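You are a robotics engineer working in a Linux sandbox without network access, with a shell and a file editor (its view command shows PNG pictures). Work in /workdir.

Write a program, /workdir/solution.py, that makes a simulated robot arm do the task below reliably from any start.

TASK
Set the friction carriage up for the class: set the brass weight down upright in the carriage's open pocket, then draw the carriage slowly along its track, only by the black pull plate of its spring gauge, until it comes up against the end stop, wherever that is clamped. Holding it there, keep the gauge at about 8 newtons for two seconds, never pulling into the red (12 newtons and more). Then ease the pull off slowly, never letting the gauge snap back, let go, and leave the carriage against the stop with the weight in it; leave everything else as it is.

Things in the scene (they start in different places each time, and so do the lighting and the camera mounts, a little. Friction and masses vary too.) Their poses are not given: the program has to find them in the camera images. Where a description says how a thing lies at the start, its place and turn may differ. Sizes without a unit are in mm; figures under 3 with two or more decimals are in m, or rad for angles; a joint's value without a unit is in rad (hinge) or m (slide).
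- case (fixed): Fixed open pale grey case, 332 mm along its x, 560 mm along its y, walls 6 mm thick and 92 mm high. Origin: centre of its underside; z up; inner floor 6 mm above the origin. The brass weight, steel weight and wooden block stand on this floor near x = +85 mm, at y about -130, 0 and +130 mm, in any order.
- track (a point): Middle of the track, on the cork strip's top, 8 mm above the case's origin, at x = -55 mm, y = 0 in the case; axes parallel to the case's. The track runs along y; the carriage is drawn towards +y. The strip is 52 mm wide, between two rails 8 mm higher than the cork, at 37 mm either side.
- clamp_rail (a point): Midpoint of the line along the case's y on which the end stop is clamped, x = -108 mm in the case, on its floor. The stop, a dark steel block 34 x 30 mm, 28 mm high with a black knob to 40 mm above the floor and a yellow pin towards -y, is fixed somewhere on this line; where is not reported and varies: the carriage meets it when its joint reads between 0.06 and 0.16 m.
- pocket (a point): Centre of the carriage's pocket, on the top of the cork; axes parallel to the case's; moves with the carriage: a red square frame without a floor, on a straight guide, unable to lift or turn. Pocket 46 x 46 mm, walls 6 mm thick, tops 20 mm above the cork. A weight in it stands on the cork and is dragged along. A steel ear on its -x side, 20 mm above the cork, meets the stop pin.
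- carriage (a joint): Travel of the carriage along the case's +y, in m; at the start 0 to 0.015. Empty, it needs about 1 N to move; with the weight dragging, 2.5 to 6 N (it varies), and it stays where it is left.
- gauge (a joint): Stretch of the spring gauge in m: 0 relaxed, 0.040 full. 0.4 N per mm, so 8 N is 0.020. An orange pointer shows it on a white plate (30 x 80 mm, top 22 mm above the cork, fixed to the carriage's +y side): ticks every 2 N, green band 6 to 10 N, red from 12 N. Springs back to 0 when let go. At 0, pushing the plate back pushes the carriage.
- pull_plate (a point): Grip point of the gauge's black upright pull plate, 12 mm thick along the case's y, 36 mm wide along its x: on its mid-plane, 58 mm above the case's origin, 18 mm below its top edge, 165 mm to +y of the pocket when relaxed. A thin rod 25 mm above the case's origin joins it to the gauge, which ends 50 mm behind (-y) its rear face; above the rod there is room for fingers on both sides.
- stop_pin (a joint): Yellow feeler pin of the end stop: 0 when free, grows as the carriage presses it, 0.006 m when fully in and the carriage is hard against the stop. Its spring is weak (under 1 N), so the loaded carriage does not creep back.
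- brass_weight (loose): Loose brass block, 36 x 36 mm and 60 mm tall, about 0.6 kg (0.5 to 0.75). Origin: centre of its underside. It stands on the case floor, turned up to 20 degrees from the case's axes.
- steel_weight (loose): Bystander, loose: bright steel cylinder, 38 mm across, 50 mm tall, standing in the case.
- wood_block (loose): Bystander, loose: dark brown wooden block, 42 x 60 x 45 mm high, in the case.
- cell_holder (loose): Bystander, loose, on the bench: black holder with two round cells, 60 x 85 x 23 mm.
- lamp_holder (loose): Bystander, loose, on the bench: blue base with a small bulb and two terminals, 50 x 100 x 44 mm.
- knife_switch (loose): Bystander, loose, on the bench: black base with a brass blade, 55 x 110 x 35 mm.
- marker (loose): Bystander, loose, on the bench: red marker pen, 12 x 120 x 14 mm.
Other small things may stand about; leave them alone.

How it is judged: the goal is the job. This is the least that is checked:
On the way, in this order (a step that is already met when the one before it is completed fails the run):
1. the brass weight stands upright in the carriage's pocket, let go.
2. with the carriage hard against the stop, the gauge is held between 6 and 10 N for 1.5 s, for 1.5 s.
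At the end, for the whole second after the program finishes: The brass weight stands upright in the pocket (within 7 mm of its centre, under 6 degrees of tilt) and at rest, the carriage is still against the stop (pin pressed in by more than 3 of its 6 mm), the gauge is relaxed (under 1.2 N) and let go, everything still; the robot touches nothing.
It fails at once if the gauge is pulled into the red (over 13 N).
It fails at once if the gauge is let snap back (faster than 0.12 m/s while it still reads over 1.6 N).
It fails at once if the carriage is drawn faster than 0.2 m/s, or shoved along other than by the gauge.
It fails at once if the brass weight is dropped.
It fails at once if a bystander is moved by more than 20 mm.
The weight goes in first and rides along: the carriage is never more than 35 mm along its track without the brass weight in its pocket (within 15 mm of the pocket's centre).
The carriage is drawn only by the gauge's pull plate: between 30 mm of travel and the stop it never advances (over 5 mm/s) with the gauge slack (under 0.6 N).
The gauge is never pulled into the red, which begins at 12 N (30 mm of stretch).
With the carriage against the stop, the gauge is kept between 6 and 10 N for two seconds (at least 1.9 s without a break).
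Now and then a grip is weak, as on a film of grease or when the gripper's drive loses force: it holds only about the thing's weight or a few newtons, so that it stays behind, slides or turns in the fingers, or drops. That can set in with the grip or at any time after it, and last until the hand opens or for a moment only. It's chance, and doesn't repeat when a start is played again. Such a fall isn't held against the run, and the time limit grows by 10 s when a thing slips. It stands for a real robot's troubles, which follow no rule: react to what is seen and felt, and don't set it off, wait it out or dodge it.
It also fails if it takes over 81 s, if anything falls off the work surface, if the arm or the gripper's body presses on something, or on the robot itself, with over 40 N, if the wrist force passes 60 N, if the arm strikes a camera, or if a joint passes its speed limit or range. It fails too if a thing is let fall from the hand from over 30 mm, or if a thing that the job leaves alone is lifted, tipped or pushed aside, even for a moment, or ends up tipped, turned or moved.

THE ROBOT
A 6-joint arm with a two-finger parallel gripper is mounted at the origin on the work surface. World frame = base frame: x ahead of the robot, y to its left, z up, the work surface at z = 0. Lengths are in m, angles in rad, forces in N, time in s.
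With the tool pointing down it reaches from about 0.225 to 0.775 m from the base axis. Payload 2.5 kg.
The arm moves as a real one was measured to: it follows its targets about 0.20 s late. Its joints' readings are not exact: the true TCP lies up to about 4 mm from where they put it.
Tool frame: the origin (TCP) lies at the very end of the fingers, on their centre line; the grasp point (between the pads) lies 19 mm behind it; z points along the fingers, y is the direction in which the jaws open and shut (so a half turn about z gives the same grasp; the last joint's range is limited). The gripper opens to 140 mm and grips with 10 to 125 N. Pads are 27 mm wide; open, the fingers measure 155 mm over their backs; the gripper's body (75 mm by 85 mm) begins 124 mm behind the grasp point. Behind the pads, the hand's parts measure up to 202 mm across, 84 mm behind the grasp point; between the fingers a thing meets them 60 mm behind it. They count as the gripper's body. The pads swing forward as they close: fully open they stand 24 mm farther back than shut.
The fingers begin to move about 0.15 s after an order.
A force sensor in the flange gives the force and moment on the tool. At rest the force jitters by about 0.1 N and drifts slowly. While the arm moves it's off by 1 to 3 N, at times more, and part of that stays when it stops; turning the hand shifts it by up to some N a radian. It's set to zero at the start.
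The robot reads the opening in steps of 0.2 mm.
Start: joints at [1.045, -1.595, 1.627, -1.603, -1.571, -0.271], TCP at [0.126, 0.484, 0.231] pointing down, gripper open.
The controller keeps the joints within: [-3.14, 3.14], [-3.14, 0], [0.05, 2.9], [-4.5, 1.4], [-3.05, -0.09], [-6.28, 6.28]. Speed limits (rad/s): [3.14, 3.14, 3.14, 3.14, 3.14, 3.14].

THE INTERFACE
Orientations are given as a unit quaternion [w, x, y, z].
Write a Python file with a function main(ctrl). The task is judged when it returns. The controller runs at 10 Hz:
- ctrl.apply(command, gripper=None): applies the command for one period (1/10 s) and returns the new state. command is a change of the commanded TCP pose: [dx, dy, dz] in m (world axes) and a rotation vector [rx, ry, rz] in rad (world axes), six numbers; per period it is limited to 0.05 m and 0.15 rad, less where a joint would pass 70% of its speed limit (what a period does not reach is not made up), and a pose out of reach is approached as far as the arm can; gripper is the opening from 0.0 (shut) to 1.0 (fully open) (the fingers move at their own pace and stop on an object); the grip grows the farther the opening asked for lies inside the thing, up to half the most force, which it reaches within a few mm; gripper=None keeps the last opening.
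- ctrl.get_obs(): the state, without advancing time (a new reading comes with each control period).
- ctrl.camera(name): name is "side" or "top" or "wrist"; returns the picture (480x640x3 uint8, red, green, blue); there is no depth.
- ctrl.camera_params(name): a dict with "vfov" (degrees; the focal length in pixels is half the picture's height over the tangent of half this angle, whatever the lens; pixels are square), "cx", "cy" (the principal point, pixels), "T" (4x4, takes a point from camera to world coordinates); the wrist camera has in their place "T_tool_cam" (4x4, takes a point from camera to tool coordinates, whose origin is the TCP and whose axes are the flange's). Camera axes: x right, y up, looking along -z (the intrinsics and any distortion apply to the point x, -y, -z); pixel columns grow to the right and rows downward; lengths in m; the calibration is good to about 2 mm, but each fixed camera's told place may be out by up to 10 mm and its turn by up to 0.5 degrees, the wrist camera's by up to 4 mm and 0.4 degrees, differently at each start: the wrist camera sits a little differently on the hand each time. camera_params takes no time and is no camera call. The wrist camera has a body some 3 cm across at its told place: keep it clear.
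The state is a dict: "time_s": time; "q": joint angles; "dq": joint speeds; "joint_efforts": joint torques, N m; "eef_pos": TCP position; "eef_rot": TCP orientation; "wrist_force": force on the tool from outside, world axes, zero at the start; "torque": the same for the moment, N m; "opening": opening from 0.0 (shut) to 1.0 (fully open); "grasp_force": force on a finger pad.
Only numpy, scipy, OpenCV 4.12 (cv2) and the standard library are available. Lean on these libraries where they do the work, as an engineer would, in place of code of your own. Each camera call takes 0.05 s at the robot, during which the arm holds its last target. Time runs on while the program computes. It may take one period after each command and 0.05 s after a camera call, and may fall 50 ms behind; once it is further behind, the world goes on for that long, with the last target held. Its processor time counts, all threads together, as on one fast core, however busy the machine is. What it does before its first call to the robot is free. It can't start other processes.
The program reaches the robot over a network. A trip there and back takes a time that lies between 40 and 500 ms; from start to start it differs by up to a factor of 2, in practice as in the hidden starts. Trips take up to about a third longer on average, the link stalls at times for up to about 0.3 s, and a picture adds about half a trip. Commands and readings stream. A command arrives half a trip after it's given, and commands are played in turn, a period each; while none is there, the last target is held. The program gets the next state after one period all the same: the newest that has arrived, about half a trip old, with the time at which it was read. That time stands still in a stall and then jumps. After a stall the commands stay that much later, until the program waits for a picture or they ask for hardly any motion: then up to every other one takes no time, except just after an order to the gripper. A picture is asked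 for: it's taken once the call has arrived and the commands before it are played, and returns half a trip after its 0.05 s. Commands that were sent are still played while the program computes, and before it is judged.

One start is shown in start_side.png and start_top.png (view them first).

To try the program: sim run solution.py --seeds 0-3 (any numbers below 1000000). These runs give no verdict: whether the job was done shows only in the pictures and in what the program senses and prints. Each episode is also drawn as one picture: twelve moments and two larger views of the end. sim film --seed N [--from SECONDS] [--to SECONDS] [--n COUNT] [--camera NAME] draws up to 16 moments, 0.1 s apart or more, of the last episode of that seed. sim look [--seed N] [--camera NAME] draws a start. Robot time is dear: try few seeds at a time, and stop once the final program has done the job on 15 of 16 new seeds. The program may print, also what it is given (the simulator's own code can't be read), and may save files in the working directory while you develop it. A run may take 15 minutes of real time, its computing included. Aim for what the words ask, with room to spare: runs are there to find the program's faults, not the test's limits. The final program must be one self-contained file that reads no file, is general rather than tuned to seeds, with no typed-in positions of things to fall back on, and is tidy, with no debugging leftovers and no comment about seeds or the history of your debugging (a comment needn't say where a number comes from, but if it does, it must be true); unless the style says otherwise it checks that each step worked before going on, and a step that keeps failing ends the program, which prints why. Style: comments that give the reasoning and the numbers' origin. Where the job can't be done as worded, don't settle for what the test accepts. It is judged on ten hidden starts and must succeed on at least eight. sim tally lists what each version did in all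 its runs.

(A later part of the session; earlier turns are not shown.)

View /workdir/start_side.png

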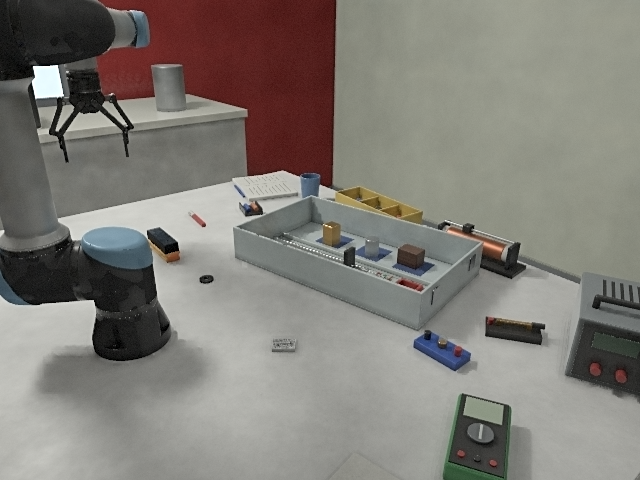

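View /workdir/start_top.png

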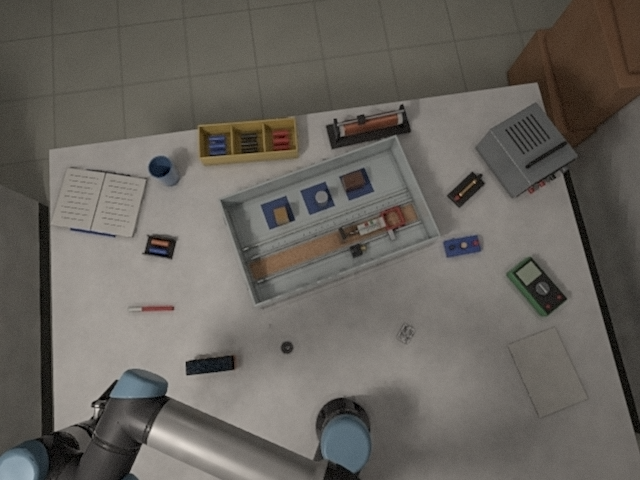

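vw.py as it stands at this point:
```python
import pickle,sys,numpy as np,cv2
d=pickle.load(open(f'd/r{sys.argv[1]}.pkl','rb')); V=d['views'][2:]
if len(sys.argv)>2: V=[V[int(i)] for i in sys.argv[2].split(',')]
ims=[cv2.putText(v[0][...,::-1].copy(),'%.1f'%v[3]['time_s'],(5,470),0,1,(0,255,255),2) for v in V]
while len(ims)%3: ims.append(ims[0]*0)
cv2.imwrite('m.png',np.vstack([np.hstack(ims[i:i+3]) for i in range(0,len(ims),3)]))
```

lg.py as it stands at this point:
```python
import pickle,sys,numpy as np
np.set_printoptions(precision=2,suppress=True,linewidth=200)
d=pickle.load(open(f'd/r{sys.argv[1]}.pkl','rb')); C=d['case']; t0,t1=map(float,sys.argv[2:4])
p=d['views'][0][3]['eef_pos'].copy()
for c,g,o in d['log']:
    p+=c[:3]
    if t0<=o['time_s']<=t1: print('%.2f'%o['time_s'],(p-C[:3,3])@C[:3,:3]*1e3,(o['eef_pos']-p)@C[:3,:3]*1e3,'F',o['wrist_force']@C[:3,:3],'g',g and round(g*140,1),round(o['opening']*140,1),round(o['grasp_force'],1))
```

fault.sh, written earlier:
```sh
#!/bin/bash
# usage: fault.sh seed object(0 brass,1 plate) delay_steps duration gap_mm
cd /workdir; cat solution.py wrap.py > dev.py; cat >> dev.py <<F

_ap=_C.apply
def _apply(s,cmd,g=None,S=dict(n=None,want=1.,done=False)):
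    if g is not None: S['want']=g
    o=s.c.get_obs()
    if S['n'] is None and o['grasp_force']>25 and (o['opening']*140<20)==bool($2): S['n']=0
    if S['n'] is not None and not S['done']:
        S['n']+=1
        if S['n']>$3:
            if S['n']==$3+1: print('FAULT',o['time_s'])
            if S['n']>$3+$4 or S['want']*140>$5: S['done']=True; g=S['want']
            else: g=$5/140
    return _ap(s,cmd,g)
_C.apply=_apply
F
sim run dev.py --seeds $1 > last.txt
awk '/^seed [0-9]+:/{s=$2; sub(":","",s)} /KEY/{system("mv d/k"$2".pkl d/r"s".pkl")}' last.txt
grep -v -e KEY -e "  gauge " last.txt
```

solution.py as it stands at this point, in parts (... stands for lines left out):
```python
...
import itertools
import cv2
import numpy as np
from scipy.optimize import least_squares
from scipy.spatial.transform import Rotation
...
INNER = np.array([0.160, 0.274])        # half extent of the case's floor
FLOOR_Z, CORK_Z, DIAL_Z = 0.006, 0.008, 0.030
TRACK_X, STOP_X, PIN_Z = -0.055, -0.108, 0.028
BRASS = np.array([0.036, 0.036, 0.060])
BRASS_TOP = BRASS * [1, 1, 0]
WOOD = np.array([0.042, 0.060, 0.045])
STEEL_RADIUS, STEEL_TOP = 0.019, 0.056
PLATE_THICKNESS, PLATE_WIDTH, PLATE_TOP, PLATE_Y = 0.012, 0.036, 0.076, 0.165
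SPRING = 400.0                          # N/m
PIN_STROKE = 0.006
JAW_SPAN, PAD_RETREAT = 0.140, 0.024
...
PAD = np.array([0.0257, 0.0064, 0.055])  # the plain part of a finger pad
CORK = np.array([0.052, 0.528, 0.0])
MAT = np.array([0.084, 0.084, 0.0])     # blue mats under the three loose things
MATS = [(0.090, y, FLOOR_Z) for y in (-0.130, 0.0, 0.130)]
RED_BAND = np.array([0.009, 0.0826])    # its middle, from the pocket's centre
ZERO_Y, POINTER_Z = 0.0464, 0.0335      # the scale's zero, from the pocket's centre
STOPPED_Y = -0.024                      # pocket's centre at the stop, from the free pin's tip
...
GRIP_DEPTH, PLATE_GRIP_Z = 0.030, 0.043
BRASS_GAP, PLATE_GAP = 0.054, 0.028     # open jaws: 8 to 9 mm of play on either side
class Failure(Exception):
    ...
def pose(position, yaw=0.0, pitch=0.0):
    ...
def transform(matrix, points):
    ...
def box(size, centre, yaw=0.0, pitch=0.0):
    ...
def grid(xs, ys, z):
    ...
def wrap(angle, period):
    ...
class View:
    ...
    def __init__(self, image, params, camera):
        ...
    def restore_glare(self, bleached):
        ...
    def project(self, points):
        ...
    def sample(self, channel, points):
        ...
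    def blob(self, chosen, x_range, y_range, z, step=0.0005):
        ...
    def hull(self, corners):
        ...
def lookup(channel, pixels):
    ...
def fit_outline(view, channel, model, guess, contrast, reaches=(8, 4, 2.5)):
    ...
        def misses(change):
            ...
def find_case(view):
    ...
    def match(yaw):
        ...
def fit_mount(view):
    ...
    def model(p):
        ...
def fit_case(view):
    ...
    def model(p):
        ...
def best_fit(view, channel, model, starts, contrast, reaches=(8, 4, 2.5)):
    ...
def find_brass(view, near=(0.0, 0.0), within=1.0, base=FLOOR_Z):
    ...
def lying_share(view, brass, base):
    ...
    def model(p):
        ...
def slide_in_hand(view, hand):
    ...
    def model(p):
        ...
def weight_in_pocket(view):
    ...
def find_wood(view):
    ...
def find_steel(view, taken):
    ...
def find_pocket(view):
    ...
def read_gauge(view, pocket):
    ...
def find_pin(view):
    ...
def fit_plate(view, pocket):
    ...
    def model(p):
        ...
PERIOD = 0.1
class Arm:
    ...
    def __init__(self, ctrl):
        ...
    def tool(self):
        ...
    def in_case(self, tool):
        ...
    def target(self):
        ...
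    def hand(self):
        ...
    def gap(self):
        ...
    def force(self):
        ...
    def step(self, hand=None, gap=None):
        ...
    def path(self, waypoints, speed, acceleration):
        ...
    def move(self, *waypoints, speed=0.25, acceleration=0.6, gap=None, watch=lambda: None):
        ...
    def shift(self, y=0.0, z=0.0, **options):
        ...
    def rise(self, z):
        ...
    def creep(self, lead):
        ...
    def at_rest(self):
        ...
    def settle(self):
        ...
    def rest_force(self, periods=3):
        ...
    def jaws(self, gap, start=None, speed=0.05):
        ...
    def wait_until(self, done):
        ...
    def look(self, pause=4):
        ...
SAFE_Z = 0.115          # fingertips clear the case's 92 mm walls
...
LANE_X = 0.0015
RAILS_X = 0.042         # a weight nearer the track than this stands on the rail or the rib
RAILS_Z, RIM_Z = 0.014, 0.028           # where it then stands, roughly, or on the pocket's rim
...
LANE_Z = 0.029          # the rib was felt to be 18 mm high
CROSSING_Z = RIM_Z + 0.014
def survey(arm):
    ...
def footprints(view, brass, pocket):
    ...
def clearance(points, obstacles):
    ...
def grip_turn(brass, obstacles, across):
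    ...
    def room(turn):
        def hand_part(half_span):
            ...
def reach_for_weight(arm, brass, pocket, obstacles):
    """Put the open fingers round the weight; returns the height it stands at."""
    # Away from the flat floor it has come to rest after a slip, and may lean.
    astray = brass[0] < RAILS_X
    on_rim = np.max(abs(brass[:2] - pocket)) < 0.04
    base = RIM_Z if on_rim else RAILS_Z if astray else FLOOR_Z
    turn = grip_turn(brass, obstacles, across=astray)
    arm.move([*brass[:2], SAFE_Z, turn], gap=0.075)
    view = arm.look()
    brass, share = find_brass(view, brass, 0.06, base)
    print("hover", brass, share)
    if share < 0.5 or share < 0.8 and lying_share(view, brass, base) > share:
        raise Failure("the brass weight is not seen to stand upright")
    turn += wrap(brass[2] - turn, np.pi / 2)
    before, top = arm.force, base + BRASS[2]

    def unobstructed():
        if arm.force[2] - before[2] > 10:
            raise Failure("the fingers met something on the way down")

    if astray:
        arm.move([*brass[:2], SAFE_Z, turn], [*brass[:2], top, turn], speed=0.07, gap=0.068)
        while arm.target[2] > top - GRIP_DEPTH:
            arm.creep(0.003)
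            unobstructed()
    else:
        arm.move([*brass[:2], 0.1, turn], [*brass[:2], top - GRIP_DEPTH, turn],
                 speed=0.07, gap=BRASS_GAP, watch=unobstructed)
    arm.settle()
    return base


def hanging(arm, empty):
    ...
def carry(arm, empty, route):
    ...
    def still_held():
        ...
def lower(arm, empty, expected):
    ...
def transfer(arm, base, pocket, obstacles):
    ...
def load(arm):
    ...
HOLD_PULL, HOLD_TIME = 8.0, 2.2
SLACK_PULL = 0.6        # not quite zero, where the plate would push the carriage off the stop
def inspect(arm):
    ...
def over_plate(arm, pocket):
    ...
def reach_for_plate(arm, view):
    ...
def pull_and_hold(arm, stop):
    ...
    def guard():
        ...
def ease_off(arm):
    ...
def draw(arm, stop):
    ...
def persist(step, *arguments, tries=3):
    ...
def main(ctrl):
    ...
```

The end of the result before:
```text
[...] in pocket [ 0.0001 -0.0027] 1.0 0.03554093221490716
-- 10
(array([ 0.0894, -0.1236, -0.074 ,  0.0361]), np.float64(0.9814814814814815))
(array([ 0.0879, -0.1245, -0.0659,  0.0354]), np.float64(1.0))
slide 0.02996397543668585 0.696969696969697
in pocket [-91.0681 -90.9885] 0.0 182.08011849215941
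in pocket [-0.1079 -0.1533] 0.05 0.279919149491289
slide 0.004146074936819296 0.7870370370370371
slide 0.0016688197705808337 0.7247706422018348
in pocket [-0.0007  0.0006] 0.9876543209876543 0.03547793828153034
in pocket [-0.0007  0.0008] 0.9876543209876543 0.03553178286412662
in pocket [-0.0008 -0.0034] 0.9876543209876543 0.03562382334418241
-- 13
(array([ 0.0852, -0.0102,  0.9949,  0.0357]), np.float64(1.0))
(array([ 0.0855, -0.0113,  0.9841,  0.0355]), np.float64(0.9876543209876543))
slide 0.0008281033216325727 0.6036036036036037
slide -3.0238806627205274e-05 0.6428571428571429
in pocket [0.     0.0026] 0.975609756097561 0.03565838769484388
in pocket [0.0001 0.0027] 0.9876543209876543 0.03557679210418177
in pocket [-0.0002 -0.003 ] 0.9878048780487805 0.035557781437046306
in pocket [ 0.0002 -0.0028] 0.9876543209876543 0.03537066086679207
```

```bash
cd /workdir; sed -i 's/if share < 0.5 or share < 0.8 and lying_share(view, brass, base) > share:/if share < 0.5 or (share < 0.8 and lying_share(view, brass, base) > share - 0.1):/' p2.py; cat p1.py p2.py > solution.py; ./fault.sh 11 0 30 100 36.8; ./fault.sh 12 0 52 2 36.6; ./fault.sh 14 0 24 3 36.8
```

```text
seed 11: ran (37.48 s, 0.53 s of it while the program computed)
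  peaks (forces smoothed over 0.04 s; joint_speed as a share of its limit): {'wrist_N': 18.81, 'joint_speed': 0.45}
  printed:
    survey [-0.055  -0.1824] [0.0713 0.1368 0.6813 0.0363] 0.8545454545454545
    room 0.055577411289648854 0.050182515733442276 0.6813024271283699
    hover [0.0725 0.1373 0.6627 0.0349] 0.759493670886076
    slide 0.004630561829728234 0.6018518518518519
    FAULT 11.5917
    load: the brass weight slipped on the way.
    survey [-0.0547 -0.1823] [ 0.0053 -0.0508  0.152   0.0324] 0.5925925925925926
    room 0.020098941197406957 0.023292968049645424 -1.4187607077971751
    hover [-0.0228 -0.0522  1.3648  0.0317] 0.68
    load: the brass weight is not seen to stand upright.
    survey [-0.0549 -0.1824] [-0.0199 -0.0533 -0.0685  0.0341] 0.7321428571428571
    room 0.013983860611915588 0.0060488078743219376 1.502330443682986
    hover [-0.0227 -0.0547  0.1271  0.0336] 0.6025641025641025
    load: the brass weight is not seen to stand upright.
    survey [-0.0551 -0.1821] [ 0.0043 -0.0514  0.1712  0.0334] 0.6296296296296297
    room 0.021403758054381734 0.02197900600731373 -1.3996287552468964
    hover [-0.0223 -0.0525 -0.1955  0.0318] 0.6842105263157895
    load: the fingers have no firm hold of the brass weight.
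    Stopped: load failed 4 times.
seed 11 drawn, picture: /workdir/pics/film_39_11.png
1 run
seed 12: ran (39.44 s, 0.23 s of it while the program computed)
  peaks (forces smoothed over 0.04 s; joint_speed as a share of its limit): {'wrist_N': 15.0, 'joint_speed': 0.43}
  printed:
    survey [-0.0552 -0.1814] [ 0.1101 -0.2089  0.5854  0.0348] 1.0
    room 0.0187090281483884 0.009048993659708446 0.5853615304514164
    hover [ 0.1091 -0.2096  0.5801  0.0357] 0.9634146341463414
    slide 0.0012468898095774304 0.5752212389380531
    FAULT 14.1333
    touch 0.016640559512193336
    in pocket [-0.0013  0.0005] 0.7102803738317757 0.03608048416844523
    in pocket [-0.0007  0.0004] 0.987012987012987 0.032953307218493655
    plate 0.16527080192772114 0.421875
    Held 8.0 N against the stop.
    end -0.0003157914313344917 0.11639523668342525
    in pocket [-0.0003 -0.0042] 0.987012987012987 0.03286464378733417
    Done: the loaded carriage rests against the stop with the gauge relaxed.
seed 12 drawn, picture: /workdir/pics/film_40_12.png
1 run
seed 14: ran (30.46 s, 0.17 s of it while the program computed)
  peaks (forces smoothed over 0.04 s; joint_speed as a share of its limit): {'wrist_N': 8.16, 'joint_speed': 0.44}
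  printed:
    survey [-0.0555 -0.1929] [ 0.0998 -0.1395  0.0936  0.0343] 1.0
    room 0.04335704083141262 0.016153781490683902 0.09356330264227519
    hover [ 0.0985 -0.1404  0.0918  0.0344] 1.0
    slide 0.0031832870417380942 0.3783783783783784
    FAULT 11.1583
    touch 0.03398661105572334
    in pocket [-0.0003 -0.0027] 0.7282608695652174 0.03454498417109952
    in pocket [0.001  0.0003] 0.8831168831168831 0.03383101939607362
    plate 0.1651624758779175 0.5076923076923077
    draw: the gauge's green band is not to be seen.
    draw: the gauge's green band is not to be seen.
    draw: the gauge's green band is not to be seen.
    Stopped: draw failed 3 times.
seed 14 drawn, picture: /workdir/pics/film_41_14.png
1 run
```

```bash
cd /workdir; python3 vw.py 14 0,3,4,5,6,7; cp m.png z.png; sim film --seed 11 --from 11.5 --to 14.5 --n 16 --camera wrist; python3 lg.py 11 11.2 13.5; python3 lg.py 14 10.5 13
```

View /workdir/z.png

View /workdir/pics/part_2_11.png

```text
picture: /workdir/pics/part_2_11.png
11.29 [ 1.49 51.98 58.97] [ 0.68 42.73 -0.37] F [ 2.79  3.39 -5.57] g None 34.0 61.5
11.39 [ 1.52 34.09 58.97] [ 0.19 43.28 -0.43] F [ 2.11  2.58 -5.27] g None 34.0 61.5
11.49 [ 1.55 16.21 58.97] [ 0.03 43.49 -0.45] F [ 2.31  2.78 -5.42] g None 34.0 61.5
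11.59 [ 1.58 -1.68 58.97] [-0.01 43.61 -0.44] F [ 2.22  2.76 -5.92] g None 34.0 61.5
11.69 [  1.61 -19.56  58.97] [ 0.   43.63 -0.4 ] F [ 3.25  3.   -5.68] g 36.8 34.0 61.5
11.79 [  1.64 -37.45  58.97] [-0.02 43.67 -0.45] F [ 3.53  2.62 -5.12] g 36.8 34.0 61.5
11.89 [  1.67 -55.34  58.97] [ 0.29 43.71 -0.11] F [2.41 2.37 0.44] g 36.8 36.8 0.4
11.99 [  1.67 -55.34  58.97] [ 0.25 25.91 -0.11] F [1.99 4.51 0.01] g 36.8 36.8 0.3
12.09 [  1.67 -55.34  58.97] [ 0.25 11.32 -0.05] F [2.33 2.23 0.35] g 36.8 36.8 0.2
12.19 [  1.67 -55.34  58.97] [ 0.05  4.41 -0.11] F [ 2.64  3.32 -0.43] g 36.8 36.8 0.4
12.29 [  1.67 -55.34  58.97] [ 0.    1.72 -0.07] F [ 2.54  3.41 -0.27] g 36.8 36.8 0.4
12.39 [  1.67 -55.34  58.97] [-0.02  0.73 -0.06] F [ 2.73  3.57 -0.46] g 36.8 36.8 0.5
12.49 [  1.67 -55.34  58.97] [-0.03  0.32 -0.07] F [2.72 3.85 0.05] g 41.1 36.8 0.5
12.59 [  1.67 -55.34  58.97] [-0.03  0.21 -0.06] F [ 2.49  3.96 -0.02] g 45.4 36.8 0.5
12.69 [  1.67 -55.34  58.97] [-0.02  0.04 -0.04] F [ 2.54  2.68 -0.28] g 49.7 41.2 0.0
12.79 [  1.67 -55.34  58.97] [-0.02 -0.    0.01] F [2.56 2.9  0.  ] g 54.0 45.4 0.0
12.89 [  1.67 -55.34  58.97] [0.   0.03 0.02] F [ 2.84  2.94 -0.02] g None 49.7 0.0
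12.99 [  1.67 -55.34  63.63] [-0.02  0.01 -4.69] F [ 2.78  2.79 -0.37] g None 53.9 0.0
13.09 [  1.67 -55.34  72.97] [ -0.08  -0.01 -13.18] F [ 2.65  2.95 -0.09] g None 53.9 0.0
13.19 [  1.67 -55.34  86.97] [ -0.13   0.05 -23.5 ] F [ 2.84  2.31 -0.48] g None 53.9 0.0
13.29 [  1.67 -55.34 100.97] [ -0.09   0.03 -29.87] F [ 2.31  2.41 -0.23] g None 53.9 0.0
13.39 [  1.67 -55.34 110.3 ] [  0.07   0.01 -27.97] F [ 2.62  2.94 -0.27] g None 53.9 0.0
13.49 [  1.67 -55.34 114.97] [  0.25  -0.08 -20.51] F [2.53 2.18 0.42] g None 53.9 0.0
10.56 [   1.49 -176.35   58.96] [13.63 34.04 -0.41] F [-0.65  2.59 -6.63] g None 33.8 61.6
10.66 [   1.49 -192.96   59.67] [ 5.26 42.03 -1.16] F [ 0.38  1.86 -7.22] g None 33.8 61.6
10.76 [  -3.53 -192.96   71.96] [  6.89  28.25 -13.48] F [ 0.91  1.69 -7.63] g None 33.8 61.6
10.86 [ -20.85 -192.96   71.96] [ 22.4   13.82 -12.51] F [ 1.92 -0.85 -8.55] g None 33.8 61.6
10.96 [ -38.17 -192.96   71.96] [35.85  5.47 -7.27] F [ 3.04 -0.45 -6.64] g None 33.8 61.6
11.06 [ -49.72 -192.96   71.96] [37.36  1.97 -3.2 ] F [ 2.51 -0.03 -5.91] g None 33.8 61.6
11.16 [ -55.49 -192.96   71.96] [29.05  0.67 -1.47] F [ 0.65 -0.   -6.37] g None 33.8 61.6
11.26 [ -55.49 -192.96   71.96] [16.08  0.29 -0.79] F [ 0.58  0.46 -7.02] g 36.8 33.8 61.6
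11.36 [ -55.49 -192.96   71.96] [ 6.92  0.22 -0.59] F [ 0.32  0.14 -6.41] g 36.8 33.8 61.6
11.46 [ -55.49 -192.96   71.96] [ 2.7   0.11 -0.29] F [1.03 0.31 0.16] g 36.8 36.8 0.0
11.56 [ -55.49 -192.96   71.96] [1.21 0.04 0.14] F [1.39 0.06 0.21] g 28.0 36.8 0.0
11.84 [ -56.71 -193.71   71.96] [1.3  0.74 0.03] F [ 1.14  0.39 -0.33] g None 28.1 0.0
11.94 [ -56.71 -193.71   71.95] [1.17 0.69 0.06] F [ 1.17  0.34 -0.28] g None 28.1 0.0
12.04 [ -56.71 -193.71   71.95] [ 0.64  0.39 -0.  ] F [ 1.32  0.38 -0.35] g None 28.1 0.0
12.14 [ -56.71 -193.71   71.95] [0.29 0.14 0.07] F [ 1.19  0.73 -0.3 ] g None 28.1 0.0
12.24 [ -56.71 -193.71   71.95] [0.12 0.04 0.04] F [ 1.2   0.72 -0.26] g None 28.1 0.0
12.34 [ -56.71 -193.71   71.95] [ 0.04 -0.01  0.03] F [ 1.29  0.62 -0.34] g None 28.1 0.0
12.44 [ -56.71 -193.71   71.95] [ 0.02  0.   -0.  ] F [ 1.08  0.44 -0.25] g None 28.1 0.0
12.54 [ -56.71 -193.71   71.95] [-0.    0.01 -0.01] F [ 1.15  0.44 -0.17] g None 28.1 0.0
12.64 [ -56.71 -193.71   71.95] [0.   0.01 0.01] F [ 1.48  0.6  -0.13] g None 28.1 0.0
12.93 [ -56.71 -193.71   71.95] [ 0.01 -0.02  0.02] F [ 1.35  0.4  -0.53] g 32.4 28.1 0.0
```

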